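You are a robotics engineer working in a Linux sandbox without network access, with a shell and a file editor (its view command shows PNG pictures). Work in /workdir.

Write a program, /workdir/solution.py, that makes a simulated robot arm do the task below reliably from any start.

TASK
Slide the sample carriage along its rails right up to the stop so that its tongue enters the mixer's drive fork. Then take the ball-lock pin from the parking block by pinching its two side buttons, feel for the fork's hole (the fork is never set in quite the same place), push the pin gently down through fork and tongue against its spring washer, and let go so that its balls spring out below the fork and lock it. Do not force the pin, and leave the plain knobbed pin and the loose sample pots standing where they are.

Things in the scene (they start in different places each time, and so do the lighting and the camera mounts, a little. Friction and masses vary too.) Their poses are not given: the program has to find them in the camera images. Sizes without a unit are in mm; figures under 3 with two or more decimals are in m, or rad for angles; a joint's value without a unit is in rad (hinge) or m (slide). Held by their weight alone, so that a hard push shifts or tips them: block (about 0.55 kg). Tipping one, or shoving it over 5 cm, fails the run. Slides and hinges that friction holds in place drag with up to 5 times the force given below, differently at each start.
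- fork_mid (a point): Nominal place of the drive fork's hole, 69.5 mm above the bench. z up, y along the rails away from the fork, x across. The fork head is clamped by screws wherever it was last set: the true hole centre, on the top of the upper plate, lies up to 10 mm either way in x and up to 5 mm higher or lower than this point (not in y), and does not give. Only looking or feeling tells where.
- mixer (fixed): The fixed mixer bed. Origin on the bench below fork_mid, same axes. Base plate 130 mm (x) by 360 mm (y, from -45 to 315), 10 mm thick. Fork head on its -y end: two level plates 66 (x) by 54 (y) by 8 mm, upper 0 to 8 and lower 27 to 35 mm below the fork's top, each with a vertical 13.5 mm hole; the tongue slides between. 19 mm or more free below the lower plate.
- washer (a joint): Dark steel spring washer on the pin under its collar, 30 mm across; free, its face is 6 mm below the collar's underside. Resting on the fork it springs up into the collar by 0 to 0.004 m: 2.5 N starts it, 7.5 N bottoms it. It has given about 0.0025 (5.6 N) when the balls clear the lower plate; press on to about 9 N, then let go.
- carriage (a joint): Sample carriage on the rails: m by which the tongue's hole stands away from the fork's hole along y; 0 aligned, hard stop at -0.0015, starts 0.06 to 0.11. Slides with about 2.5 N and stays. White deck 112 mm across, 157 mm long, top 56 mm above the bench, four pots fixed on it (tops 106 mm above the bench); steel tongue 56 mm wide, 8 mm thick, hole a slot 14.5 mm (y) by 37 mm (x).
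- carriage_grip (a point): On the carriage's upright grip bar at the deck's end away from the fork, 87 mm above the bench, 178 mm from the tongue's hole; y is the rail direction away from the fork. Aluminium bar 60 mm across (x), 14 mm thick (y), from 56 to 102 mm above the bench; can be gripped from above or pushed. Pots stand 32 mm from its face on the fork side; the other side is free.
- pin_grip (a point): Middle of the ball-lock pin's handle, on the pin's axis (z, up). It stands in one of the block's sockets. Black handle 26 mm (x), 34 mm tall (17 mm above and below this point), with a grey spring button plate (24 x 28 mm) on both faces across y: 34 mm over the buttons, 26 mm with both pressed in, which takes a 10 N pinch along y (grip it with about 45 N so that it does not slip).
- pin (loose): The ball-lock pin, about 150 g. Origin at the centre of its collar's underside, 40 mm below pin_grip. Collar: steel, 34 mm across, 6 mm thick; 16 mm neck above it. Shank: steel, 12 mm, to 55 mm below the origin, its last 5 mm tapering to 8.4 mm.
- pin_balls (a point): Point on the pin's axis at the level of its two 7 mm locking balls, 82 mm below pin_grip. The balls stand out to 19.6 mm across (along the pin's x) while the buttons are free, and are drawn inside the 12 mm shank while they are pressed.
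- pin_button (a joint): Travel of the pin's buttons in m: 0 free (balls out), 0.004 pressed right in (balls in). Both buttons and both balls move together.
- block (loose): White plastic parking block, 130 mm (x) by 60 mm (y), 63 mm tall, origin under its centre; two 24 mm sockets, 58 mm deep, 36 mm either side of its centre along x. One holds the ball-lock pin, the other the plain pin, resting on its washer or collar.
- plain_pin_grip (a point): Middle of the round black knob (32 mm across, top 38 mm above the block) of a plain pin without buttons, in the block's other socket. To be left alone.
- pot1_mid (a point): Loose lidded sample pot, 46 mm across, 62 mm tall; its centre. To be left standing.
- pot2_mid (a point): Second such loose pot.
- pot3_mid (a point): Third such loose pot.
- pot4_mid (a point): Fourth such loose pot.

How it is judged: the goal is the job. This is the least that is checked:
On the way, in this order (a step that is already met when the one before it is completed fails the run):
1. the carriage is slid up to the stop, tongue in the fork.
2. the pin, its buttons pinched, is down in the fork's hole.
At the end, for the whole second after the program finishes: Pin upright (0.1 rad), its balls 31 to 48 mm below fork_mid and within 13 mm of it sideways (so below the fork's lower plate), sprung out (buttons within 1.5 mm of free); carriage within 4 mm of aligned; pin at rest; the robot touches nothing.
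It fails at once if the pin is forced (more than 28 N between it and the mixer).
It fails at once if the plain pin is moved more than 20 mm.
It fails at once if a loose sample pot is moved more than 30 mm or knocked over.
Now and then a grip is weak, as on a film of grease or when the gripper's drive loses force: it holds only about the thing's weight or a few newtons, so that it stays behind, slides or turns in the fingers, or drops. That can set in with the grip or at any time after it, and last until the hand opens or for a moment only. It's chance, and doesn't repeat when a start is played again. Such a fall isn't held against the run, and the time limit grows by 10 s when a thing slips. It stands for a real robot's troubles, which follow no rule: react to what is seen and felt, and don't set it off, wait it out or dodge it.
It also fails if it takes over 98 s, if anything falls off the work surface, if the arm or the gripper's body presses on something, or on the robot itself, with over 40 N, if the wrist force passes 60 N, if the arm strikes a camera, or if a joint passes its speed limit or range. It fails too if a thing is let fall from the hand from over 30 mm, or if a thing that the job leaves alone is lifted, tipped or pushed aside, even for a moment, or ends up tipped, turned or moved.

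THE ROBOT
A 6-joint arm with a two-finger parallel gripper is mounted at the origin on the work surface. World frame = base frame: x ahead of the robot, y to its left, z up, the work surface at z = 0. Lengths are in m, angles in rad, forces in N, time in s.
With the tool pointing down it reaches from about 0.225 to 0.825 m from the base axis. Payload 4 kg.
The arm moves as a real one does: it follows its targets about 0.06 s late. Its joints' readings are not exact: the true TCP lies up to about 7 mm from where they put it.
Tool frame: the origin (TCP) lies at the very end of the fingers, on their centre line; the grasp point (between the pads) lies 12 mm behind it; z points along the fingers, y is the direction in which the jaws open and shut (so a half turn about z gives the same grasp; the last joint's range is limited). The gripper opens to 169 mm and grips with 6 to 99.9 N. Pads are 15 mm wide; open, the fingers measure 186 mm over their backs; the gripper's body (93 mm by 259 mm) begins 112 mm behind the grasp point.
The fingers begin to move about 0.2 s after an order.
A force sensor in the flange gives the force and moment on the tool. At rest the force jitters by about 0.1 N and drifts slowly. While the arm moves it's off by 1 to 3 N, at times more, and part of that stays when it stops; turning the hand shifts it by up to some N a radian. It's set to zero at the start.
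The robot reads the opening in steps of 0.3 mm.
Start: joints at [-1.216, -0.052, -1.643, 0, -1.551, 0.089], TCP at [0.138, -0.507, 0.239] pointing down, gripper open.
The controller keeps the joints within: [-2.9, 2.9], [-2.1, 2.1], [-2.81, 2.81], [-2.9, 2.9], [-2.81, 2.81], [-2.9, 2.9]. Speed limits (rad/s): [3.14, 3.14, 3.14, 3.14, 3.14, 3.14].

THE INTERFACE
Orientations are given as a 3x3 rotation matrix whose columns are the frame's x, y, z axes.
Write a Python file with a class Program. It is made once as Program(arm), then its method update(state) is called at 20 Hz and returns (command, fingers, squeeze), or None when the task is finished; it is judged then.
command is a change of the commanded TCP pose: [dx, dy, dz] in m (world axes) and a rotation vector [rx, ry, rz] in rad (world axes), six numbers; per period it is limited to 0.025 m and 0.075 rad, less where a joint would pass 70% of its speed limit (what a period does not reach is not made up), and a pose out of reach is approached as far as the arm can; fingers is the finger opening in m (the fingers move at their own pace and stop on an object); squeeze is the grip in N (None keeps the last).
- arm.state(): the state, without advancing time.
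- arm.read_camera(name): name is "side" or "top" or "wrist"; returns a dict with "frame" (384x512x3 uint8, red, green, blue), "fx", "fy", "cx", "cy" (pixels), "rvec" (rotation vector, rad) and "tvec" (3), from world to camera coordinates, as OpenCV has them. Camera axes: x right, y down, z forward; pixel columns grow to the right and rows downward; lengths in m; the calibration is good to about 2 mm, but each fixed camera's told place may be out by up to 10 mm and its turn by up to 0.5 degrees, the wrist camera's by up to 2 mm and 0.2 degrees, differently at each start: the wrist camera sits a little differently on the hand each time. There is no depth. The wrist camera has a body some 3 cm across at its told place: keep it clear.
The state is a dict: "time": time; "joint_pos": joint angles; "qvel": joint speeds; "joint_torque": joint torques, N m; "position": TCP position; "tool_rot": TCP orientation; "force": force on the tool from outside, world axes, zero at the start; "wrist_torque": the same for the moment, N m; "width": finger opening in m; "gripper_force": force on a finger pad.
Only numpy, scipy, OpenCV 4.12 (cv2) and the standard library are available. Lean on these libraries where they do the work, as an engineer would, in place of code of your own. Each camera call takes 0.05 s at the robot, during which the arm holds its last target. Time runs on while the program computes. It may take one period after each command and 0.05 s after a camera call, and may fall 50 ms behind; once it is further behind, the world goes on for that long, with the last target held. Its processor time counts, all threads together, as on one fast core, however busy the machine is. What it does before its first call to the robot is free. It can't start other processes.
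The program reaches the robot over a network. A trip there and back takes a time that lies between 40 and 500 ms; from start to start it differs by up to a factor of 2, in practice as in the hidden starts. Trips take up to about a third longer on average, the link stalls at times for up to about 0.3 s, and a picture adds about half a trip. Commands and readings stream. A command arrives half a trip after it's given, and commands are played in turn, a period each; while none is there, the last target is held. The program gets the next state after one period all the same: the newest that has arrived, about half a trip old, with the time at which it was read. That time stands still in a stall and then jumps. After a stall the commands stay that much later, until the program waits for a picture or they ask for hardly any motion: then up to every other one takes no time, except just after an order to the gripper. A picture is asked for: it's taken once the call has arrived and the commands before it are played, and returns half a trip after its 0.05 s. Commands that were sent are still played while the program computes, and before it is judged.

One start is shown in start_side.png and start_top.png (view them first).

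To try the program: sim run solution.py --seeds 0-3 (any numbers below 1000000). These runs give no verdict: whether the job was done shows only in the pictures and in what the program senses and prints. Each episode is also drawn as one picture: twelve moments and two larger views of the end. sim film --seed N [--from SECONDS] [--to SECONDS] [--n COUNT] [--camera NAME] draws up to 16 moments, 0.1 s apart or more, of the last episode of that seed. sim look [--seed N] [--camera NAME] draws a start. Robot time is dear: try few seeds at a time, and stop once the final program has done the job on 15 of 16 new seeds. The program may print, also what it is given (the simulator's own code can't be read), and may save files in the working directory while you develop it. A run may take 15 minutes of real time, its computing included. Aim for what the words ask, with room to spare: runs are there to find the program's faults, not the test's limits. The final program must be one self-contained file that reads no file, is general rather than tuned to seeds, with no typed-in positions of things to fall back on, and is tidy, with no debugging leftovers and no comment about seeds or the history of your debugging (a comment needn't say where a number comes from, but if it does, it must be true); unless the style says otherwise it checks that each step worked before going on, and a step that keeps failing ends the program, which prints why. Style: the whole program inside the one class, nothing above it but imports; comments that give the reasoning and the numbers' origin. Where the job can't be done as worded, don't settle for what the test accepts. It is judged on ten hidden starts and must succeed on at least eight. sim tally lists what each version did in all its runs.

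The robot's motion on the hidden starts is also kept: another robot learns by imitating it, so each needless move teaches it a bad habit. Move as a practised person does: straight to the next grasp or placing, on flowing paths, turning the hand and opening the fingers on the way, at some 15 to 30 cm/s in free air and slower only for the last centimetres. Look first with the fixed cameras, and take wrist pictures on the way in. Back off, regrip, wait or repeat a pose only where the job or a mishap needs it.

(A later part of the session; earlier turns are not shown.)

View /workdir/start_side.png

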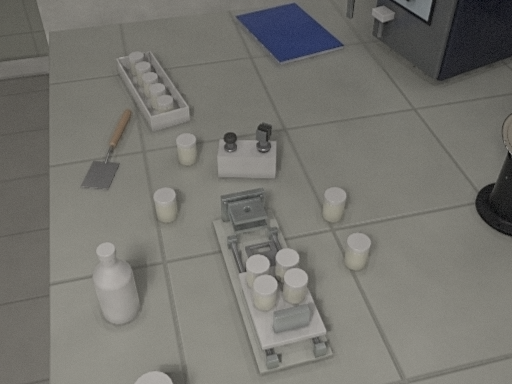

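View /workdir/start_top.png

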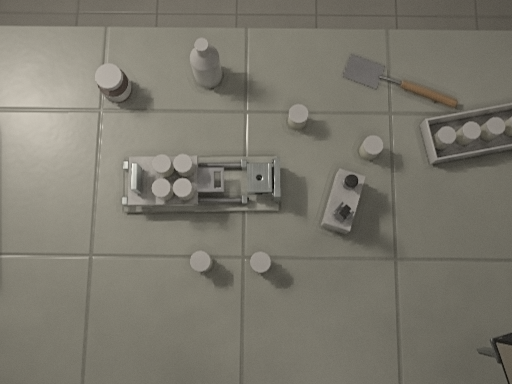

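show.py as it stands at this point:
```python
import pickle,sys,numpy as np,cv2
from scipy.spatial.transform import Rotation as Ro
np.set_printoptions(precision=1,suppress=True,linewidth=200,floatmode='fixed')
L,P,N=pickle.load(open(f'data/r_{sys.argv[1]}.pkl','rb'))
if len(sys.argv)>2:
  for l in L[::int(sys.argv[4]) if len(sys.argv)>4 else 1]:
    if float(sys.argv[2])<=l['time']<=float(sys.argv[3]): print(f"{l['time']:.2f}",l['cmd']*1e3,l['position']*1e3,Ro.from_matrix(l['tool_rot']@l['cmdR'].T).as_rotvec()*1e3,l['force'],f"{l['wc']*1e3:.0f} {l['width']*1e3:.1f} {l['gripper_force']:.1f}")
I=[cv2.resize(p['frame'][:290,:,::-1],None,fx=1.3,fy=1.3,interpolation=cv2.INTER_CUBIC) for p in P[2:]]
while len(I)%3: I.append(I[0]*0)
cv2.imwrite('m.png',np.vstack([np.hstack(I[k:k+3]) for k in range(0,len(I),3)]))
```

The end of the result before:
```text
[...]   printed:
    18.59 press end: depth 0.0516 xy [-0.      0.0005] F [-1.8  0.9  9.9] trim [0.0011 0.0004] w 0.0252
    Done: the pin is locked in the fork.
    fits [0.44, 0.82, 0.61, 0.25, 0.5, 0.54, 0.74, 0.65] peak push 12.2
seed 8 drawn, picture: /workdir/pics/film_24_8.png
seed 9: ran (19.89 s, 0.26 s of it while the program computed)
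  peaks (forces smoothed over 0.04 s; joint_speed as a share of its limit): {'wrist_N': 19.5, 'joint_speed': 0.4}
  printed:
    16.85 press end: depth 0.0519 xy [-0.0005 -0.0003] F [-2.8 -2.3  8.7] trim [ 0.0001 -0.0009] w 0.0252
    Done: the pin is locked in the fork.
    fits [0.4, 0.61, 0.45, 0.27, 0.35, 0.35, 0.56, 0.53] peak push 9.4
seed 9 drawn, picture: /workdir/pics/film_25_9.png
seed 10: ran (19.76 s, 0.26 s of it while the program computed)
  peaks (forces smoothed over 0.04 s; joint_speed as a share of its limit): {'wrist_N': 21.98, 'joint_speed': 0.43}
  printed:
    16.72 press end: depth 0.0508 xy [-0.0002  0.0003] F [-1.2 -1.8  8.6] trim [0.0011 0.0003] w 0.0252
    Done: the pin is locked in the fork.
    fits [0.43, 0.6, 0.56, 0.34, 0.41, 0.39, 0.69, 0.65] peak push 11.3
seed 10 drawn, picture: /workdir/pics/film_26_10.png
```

View /workdir/pics/film_25_9.png

```bash
cd /workdir; python3 show.py 7 4 22 3 | cut -c1-110; python3 show.py 9
```

View /workdir/m.png

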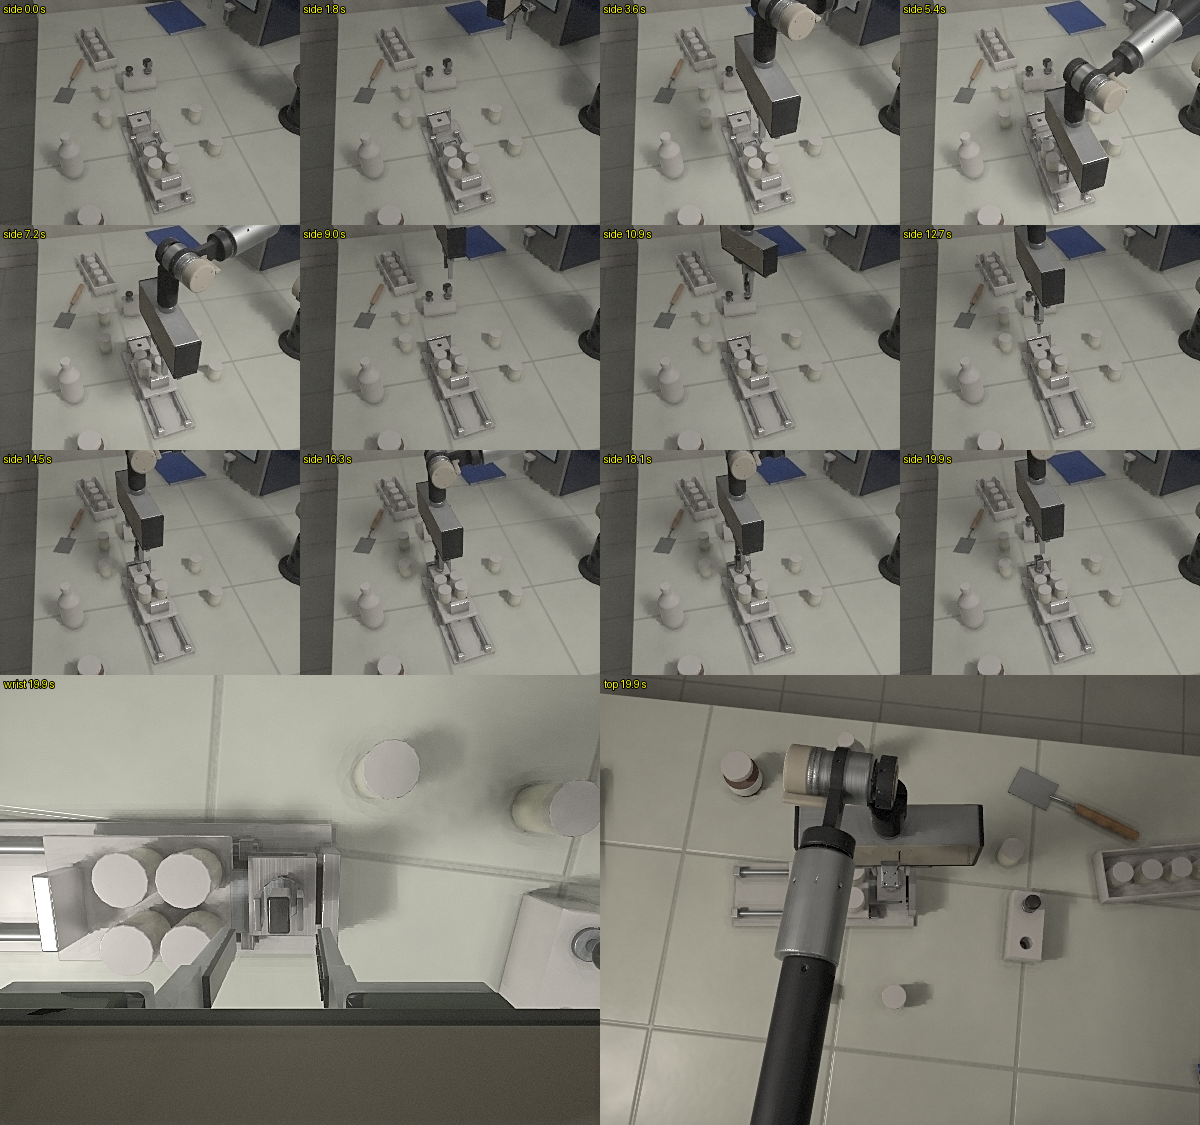

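```text
4.26 [604.0 219.9 206.2] [600.7 206.9 211.7] [-3.4 -0.8  1.4] [-4.6  1.2  0.0] 0 0.3 0.0
4.42 [606.3 242.8 195.4] [601.1 210.5 210.0] [-6.6  3.1 -3.7] [-5.2 -0.8  1.0] 0 0.3 0.0
4.57 [608.6 265.0 176.6] [604.1 230.9 202.6] [-5.5  0.4 -2.4] [-4.5  1.8  1.6] 0 0.3 0.0
4.71 [610.4 282.0 152.7] [607.4 256.1 187.1] [-3.5 -3.5  0.8] [-2.2  1.8  1.2] 0 0.3 0.0
4.86 [611.5 293.4 125.8] [609.3 278.0 166.7] [-1.7 -4.5  3.9] [-4.1  2.5  0.7] 0 0.3 0.0
5.02 [612.1 298.4  97.0] [610.6 291.5 139.1] [-2.2 -3.4  2.2] [-3.9  2.5  1.1] 0 0.3 0.0
5.16 [611.1 288.1  80.1] [611.2 298.3 111.9] [-2.7 -2.3  1.3] [-3.9  2.5 -0.7] 0 0.3 0.0
5.32 [609.6 272.9  80.0] [609.8 296.2  84.2] [-3.5 -0.1  2.2] [-4.6  3.5 -1.6] 0 0.3 0.0
5.47 [607.9 255.0  80.0] [608.2 280.1  79.0] [-4.9  2.5  1.1] [-3.8  2.9  0.0] 0 0.3 0.0
5.61 [606.2 237.1  80.0] [607.7 269.2  80.4] [ 5.9 -2.7  1.1] [-1.2 16.8 -7.4] 0 0.3 6.4
5.77 [604.5 219.2  80.0] [605.8 251.4  80.4] [ 6.6 -3.4  2.3] [-1.4 14.6 -6.3] 0 0.3 6.1
5.91 [603.1 204.9  80.0] [604.1 234.6  80.3] [ 6.3 -3.2  2.6] [-1.5 14.4 -6.1] 0 0.3 6.1
6.06 [602.7 200.9  80.0] [602.3 217.3  80.3] [ 5.9 -2.6  2.3] [-1.7 13.8 -7.3] 0 0.3 5.9
6.22 [602.4 197.9  80.0] [601.5 208.7  80.3] [ 5.7 -2.2  1.7] [-1.8 14.0 -6.5] 0 0.3 5.8
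6.37 [602.1 194.9  80.0] [601.2 205.9  80.3] [ 5.7 -2.3  2.3] [-2.0 14.2 -5.6] 0 0.3 5.8
6.52 [601.8 191.9  80.0] [600.9 203.0  80.3] [ 5.7 -2.4  2.4] [-1.6 13.6 -5.5] 0 0.3 5.8
6.67 [601.5 188.9  80.0] [600.6 200.1  80.3] [ 5.7 -2.4  2.5] [-0.9 14.3 -5.2] 0 0.3 5.8
6.81 [601.2 185.9  80.0] [600.3 197.3  80.3] [ 5.6 -2.3  2.5] [-1.7 13.3 -5.8] 0 0.3 5.8
6.97 [601.0 183.0  80.0] [600.2 195.9  80.3] [ 8.8 -3.1  2.5] [-1.1 18.4 -6.4] 0 0.3 8.2
7.11 [600.9 185.1  80.1] [600.2 195.9  80.4] [13.1 -4.6  3.3] [ 0.2 22.8 -7.5] 0 0.3 10.6
7.26 [600.9 199.3  80.3] [600.2 195.9  80.4] [15.9 -5.7  3.9] [ 0.6 25.2 -8.0] 0 0.3 11.7
7.42 [601.7 211.1  87.4] [599.5 196.3  80.9] [ 2.6 -3.9  1.9] [-3.8  1.9  0.2] 0 0.3 0.1
7.57 [602.2 215.5 113.6] [598.9 204.4  83.4] [-3.8  1.4 -2.1] [-3.7  1.7 -1.5] 0 0.3 0.0
7.72 [601.7 202.8 150.3] [600.2 215.0 101.6] [-3.6  0.7  3.3] [-3.5  2.4 -2.2] 0 0.3 0.0
7.86 [600.0 165.5 172.4] [600.3 213.1 132.7] [-3.7  1.1  5.4] [-3.1  4.8  0.4] 66 0.3 0.0
8.01 [598.1 122.3 180.4] [600.0 186.7 165.5] [-2.5 -2.0  8.8] [-5.0  2.3  0.8] 66 0.3 0.0
8.17 [596.2  78.5 183.1] [599.9 142.6 181.4] [-1.5 -5.9  9.3] [-4.9  2.0 -0.1] 66 4.7 0.0
8.32 [594.4  34.5 183.8] [598.1  98.3 185.4] [-2.0 -5.2  9.5] [-4.8  2.2 -0.3] 66 38.3 0.0
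8.47 [592.6  -9.5 183.4] [596.3  54.1 186.6] [-2.4 -4.9 11.2] [-3.3  2.7  0.5] 66 64.2 0.0
8.61 [590.8 -53.4 182.7] [594.2  12.3 186.6] [-2.9 -3.8 12.5] [-4.0  2.5  0.1] 66 65.9 0.0
8.77 [589.1 -97.4 181.9] [591.9 -34.3 186.1] [-3.2 -2.4 12.2] [-3.6  0.6 -0.1] 66 65.9 0.0
8.92 [ 587.3 -141.4  181.2] [588.5 -78.3 184.8] [-3.2 -1.0 11.9] [-3.9  1.6 -0.5] 66 65.9 0.0
9.07 [ 585.6 -185.3  180.6] [ 586.6 -122.2  183.9] [-3.4 -0.9 11.4] [-4.6  2.0 -0.3] 66 65.9 0.0
9.22 [ 584.0 -226.1  180.2] [ 585.3 -166.3  183.3] [-3.7 -1.9 10.7] [-3.2  1.5 -1.5] 66 65.9 0.0
9.36 [ 582.9 -254.5  180.0] [ 584.3 -207.8  182.8] [-4.3 -3.7  8.9] [-3.7  1.5 -0.1] 66 65.9 0.0
9.52 [ 582.4 -269.3  180.0] [ 582.2 -245.6  182.5] [-5.5 -3.1  2.5] [-4.4  0.2 -0.1] 66 65.9 0.0
9.94 [ 582.3 -273.2  176.4] [ 580.8 -273.2  181.7] [-4.2 -0.8  2.1] [-3.5  2.2  0.3] 66 65.9 0.0
10.10 [ 582.5 -273.9  160.4] [ 580.8 -273.1  181.5] [-3.8 -0.5  6.3] [-4.1  2.4  0.4] 66 65.9 0.0
10.25 [ 582.7 -274.4  138.4] [ 582.6 -273.8  171.9] [-5.2 -4.1  7.8] [-3.6  2.0  1.5] 66 65.9 0.0
10.40 [ 582.8 -274.6  116.4] [ 582.1 -273.6  149.2] [-3.8 -1.5  4.8] [-4.1  1.2  0.7] 66 65.9 0.0
10.55 [ 583.1 -274.9   96.8] [ 581.7 -273.9  126.3] [-3.3 -0.4  1.5] [-3.9  1.5  1.0] 66 65.9 0.0
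10.70 [ 583.4 -275.0   89.0] [ 581.6 -274.3  104.7] [-3.1 -0.1  0.8] [-4.5  1.7 -0.9] 0 65.9 0.0
10.85 [ 583.5 -275.0   89.0] [ 581.6 -274.6   91.6] [-2.9  0.6  0.4] [-3.6  2.1 -0.6] 0 65.9 0.0
11.00 [ 583.5 -275.0   89.0] [ 582.0 -274.8   90.1] [-3.2 -0.1  0.2] [-2.9  2.8 -0.1] 0 65.9 0.0
11.15 [ 583.5 -275.0   89.0] [ 582.0 -274.8   90.1] [-3.2 -0.1  0.3] [-3.2  2.3  0.5] 0 40.7 0.0
11.74 [ 582.7 -274.6   93.8] [ 582.0 -274.7   90.1] [-3.1 -0.3  0.1] [-3.1  1.6  0.8] 0 25.2 45.0
11.88 [ 582.7 -274.6  111.7] [ 581.9 -274.7   90.5] [-3.1 -0.4 -0.0] [-2.8  2.0 -2.4] 0 25.2 45.0
12.04 [ 582.7 -274.5  142.8] [ 579.2 -273.7  101.1] [-0.9  5.4 -0.1] [-3.7  2.6  0.1] 0 25.2 45.0
12.19 [ 582.8 -272.3  183.7] [ 580.2 -274.0  113.7] [-1.8  3.0 -0.2] [-3.1  2.1 -3.7] 0 25.2 45.0
12.33 [ 583.3 -244.0  208.9] [ 580.5 -274.2  145.2] [-2.3  1.9 -0.9] [-3.6  3.0 -2.4] 0 25.2 45.0
12.49 [ 584.0 -202.5  210.7] [ 581.5 -271.6  188.9] [-3.8 -1.6 -6.3] [-4.3  0.6  0.3] 0 25.2 45.0
12.64 [ 584.7 -160.9  210.0] [ 583.9 -242.2  213.7] [ -6.3  -7.7 -16.8] [-2.4  1.8  1.1] 0 25.2 45.0
12.79 [ 585.4 -119.4  208.7] [ 584.3 -199.2  215.3] [ -5.0  -5.4 -19.0] [-4.3  1.4 -1.5] 0 25.2 45.0
12.94 [586.1 -77.8 207.4] [ 584.7 -156.2  214.2] [ -4.3  -3.5 -19.0] [-4.8  1.8 -1.1] 0 25.2 45.0
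13.09 [586.8 -38.2 206.0] [ 585.7 -113.9  212.9] [ -4.0  -3.9 -17.7] [-4.5  1.5 -0.2] 0 25.2 45.0
13.24 [587.3 -10.2 205.1] [586.3 -72.3 211.6] [ -3.7  -4.0 -15.2] [-3.4  2.2 -1.2] 0 25.2 45.0
13.39 [587.5   4.1 204.6] [586.9 -33.4 210.2] [-3.4 -4.0 -9.9] [-4.6  1.7 -1.5] 0 25.2 45.0
13.83 [587.6   6.2 201.3] [586.5   7.7 207.3] [-3.0 -2.6  0.1] [-3.7  1.6 -0.9] 0 25.2 45.0
13.97 [587.9   3.8 186.9] [586.5   7.6 206.4] [-3.0 -2.8  0.1] [-3.3  2.1 -0.8] 0 25.2 45.0
14.13 [588.0   2.8 169.7] [586.9   5.5 196.2] [-3.0 -3.3  0.5] [-4.3  1.1 -0.4] 0 25.2 45.0
14.28 [588.0   2.7 154.7] [586.6   2.9 178.1] [-3.2 -1.0 -0.7] [-4.0  2.3 -0.8] 0 25.2 45.0
14.43 [588.0   2.7 148.4] [586.4   1.5 160.8] [-3.3 -0.1 -2.3] [-3.7  1.5 -2.2] 0 25.2 45.0
14.58 [588.3   2.8 144.6] [586.4   2.1 151.4] [-3.2  0.1 -1.2] [-3.9  1.6 -2.0] 0 25.2 45.0
14.73 [588.7   2.9 142.3] [586.9   2.4 147.4] [-3.2 -0.9 -0.7] [-4.1  1.5 -1.2] 0 25.2 45.0
14.88 [588.9   2.9 140.7] [587.4   2.9 144.7] [-3.2 -1.1  0.1] [-3.6  1.1 -1.1] 0 25.2 45.0
15.03 [589.1   2.8 139.0] [587.6   3.2 142.9] [-3.2 -1.0  0.5] [-3.9  1.7 -1.1] 0 25.2 45.0
15.18 [589.2   2.6 137.4] [587.8   3.2 141.2] [-3.1 -1.0  0.5] [-3.7  1.6 -1.4] 0 25.2 45.0
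15.33 [589.2   2.6 136.1] [587.8   3.2 139.6] [-3.2 -0.8  0.5] [-3.7  1.4 -1.3] 0 25.2 45.0
15.48 [589.2   2.6 134.5] [587.9   3.1 138.6] [-3.5 -1.1  0.6] [-3.9  1.5 -0.6] 0 25.2 45.0
15.63 [589.2   2.6 132.8] [587.9   3.1 136.8] [-3.5 -0.8  0.7] [-4.0  1.4 -1.1] 0 25.2 45.0
15.78 [589.2   2.6 131.0] [587.9   3.1 135.2] [-3.5 -0.8  0.8] [-3.7  2.1 -0.9] 0 25.2 45.0
15.93 [589.2   2.6 129.1] [587.9   3.1 133.3] [-3.5 -0.9  0.9] [-4.1  2.2 -0.7] 0 25.2 45.0
16.07 [589.2   2.6 126.3] [587.9   3.1 131.6] [-3.5 -0.9  0.8] [-4.2  1.4 -0.6] 0 25.2 45.0
16.23 [589.2   2.6 123.4] [587.9   3.1 128.7] [-3.5 -0.8  0.9] [-3.7  1.8 -1.6] 0 25.2 45.0
16.38 [589.2   2.6 121.1] [587.6   3.1 126.4] [-3.5 -0.2  0.9] [-3.6  2.0 -0.5] 0 25.2 45.0
16.53 [589.2   2.6 118.2] [587.6   3.0 123.6] [-3.6 -0.1  0.8] [-4.0  2.1 -1.1] 0 25.2 45.0
16.68 [589.2   2.6 115.6] [587.6   2.9 121.0] [-3.5 -0.1  0.6] [-3.4  2.2 -1.5] 0 25.2 45.0
16.83 [589.2   2.6 113.1] [587.7   2.8 118.5] [-3.5 -0.5  0.5] [-3.4  1.9 -1.1] 0 25.2 45.0
16.98 [589.2   2.6 110.4] [587.9   2.9 115.8] [-3.5 -1.0  0.5] [-3.8  1.3 -1.0] 0 25.2 45.0
17.13 [589.2   2.6 107.8] [588.0   2.9 113.1] [-3.4 -1.1  0.5] [-4.3  2.1 -1.5] 0 25.2 45.0
17.27 [589.2   2.6 105.3] [588.0   2.8 110.6] [-3.5 -1.1  0.6] [-3.5  1.5 -0.7] 0 25.2 45.0
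17.43 [589.2   2.6 102.4] [587.9   2.8 107.8] [-3.6 -1.0  0.6] [-3.8  1.7 -0.9] 0 25.2 45.0
17.58 [589.2   2.6  99.9] [587.9   2.8 105.3] [-3.6 -0.9  0.6] [-3.8  2.4 -0.7] 0 25.2 45.0
17.73 [589.2   2.6  97.3] [587.9   2.8 102.6] [-3.6 -0.9  0.6] [-4.1  1.8 -1.2] 0 25.2 45.0
17.88 [589.2   2.6  94.6] [587.6   2.7 100.0] [-3.6 -0.1  0.6] [-4.3  2.0 -1.1] 0 25.2 45.0
18.03 [589.2   2.6  92.1] [587.7   2.7  97.4] [-3.6 -0.3  0.6] [-3.9  1.7 -0.2] 0 25.2 45.0
18.18 [589.2   2.6  89.3] [587.7   2.7  94.7] [-3.6 -0.3  0.4] [-4.0  1.5 -1.1] 0 25.2 45.0
18.33 [589.2   2.6  87.0] [587.7   2.7  92.1] [-3.6 -0.4  0.4] [-4.3  1.7 -0.9] 0 25.2 45.0
18.48 [589.2   2.6  85.5] [587.9   2.6  90.3] [-3.7 -0.9  0.8] [-4.8  2.0  3.2] 0 25.2 45.0
18.63 [589.2   2.6  84.5] [588.0   2.5  88.6] [-3.8 -1.4  1.8] [-5.3  1.7  5.4] 0 25.2 45.0
18.78 [589.2   2.6  83.8] [588.1   2.5  87.6] [-3.7 -1.6  1.8] [-5.1  1.7  6.7] 0 25.2 44.9
18.93 [589.2   2.6  83.8] [588.2   2.5  87.4] [-3.8 -1.9  2.1] [-5.9  1.9 10.1] 32 25.2 44.9
19.08 [589.2   2.6  83.8] [588.2   2.5  87.4] [-3.9 -2.0  2.3] [-6.1  1.5 10.3] 32 25.2 44.9
19.23 [589.2   2.6  83.8] [588.2   2.1  87.2] [-4.3 -1.9  3.8] [-5.8  2.3  8.9] 32 30.6 5.8
19.38 [589.2   2.6  83.8] [588.2   2.1  87.2] [-4.4 -1.9  4.2] [-5.6  2.5  9.0] 46 31.9 4.6
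19.53 [589.2   2.6  83.8] [588.2   2.1  87.2] [-4.4 -1.9  4.2] [-5.6  2.4  8.9] 46 32.3 4.6
19.68 [589.2   2.6  83.8] [589.0   2.2  85.9] [-4.1 -3.9  4.4] [-4.0  2.3 -0.1] 46 42.0 0.0
19.83 [589.2   2.6  90.9] [589.0   2.2  84.8] [-4.1 -3.7  2.4] [-3.7  2.1 -0.2] 46 45.7 0.0
19.98 [589.2   2.6 110.0] [587.6   2.1  85.0] [-4.4 -0.1  1.3] [-4.1  1.9 -1.2] 46 46.0 0.0
20.13 [589.2   2.6 137.6] [585.8   1.8  97.8] [-4.9  5.4  0.4] [-4.4  2.8 -0.1] 46 46.0 0.0
20.27 [589.2   2.6 156.8] [587.7   1.9 123.4] [-4.3  0.4 -0.2] [-3.8  3.1 -0.4] 46 46.0 0.0
20.43 [589.2   2.6 163.8] [588.5   1.9 150.5] [-4.1 -2.1 -0.3] [-3.9  2.2  0.8] 46 46.0 0.0
```

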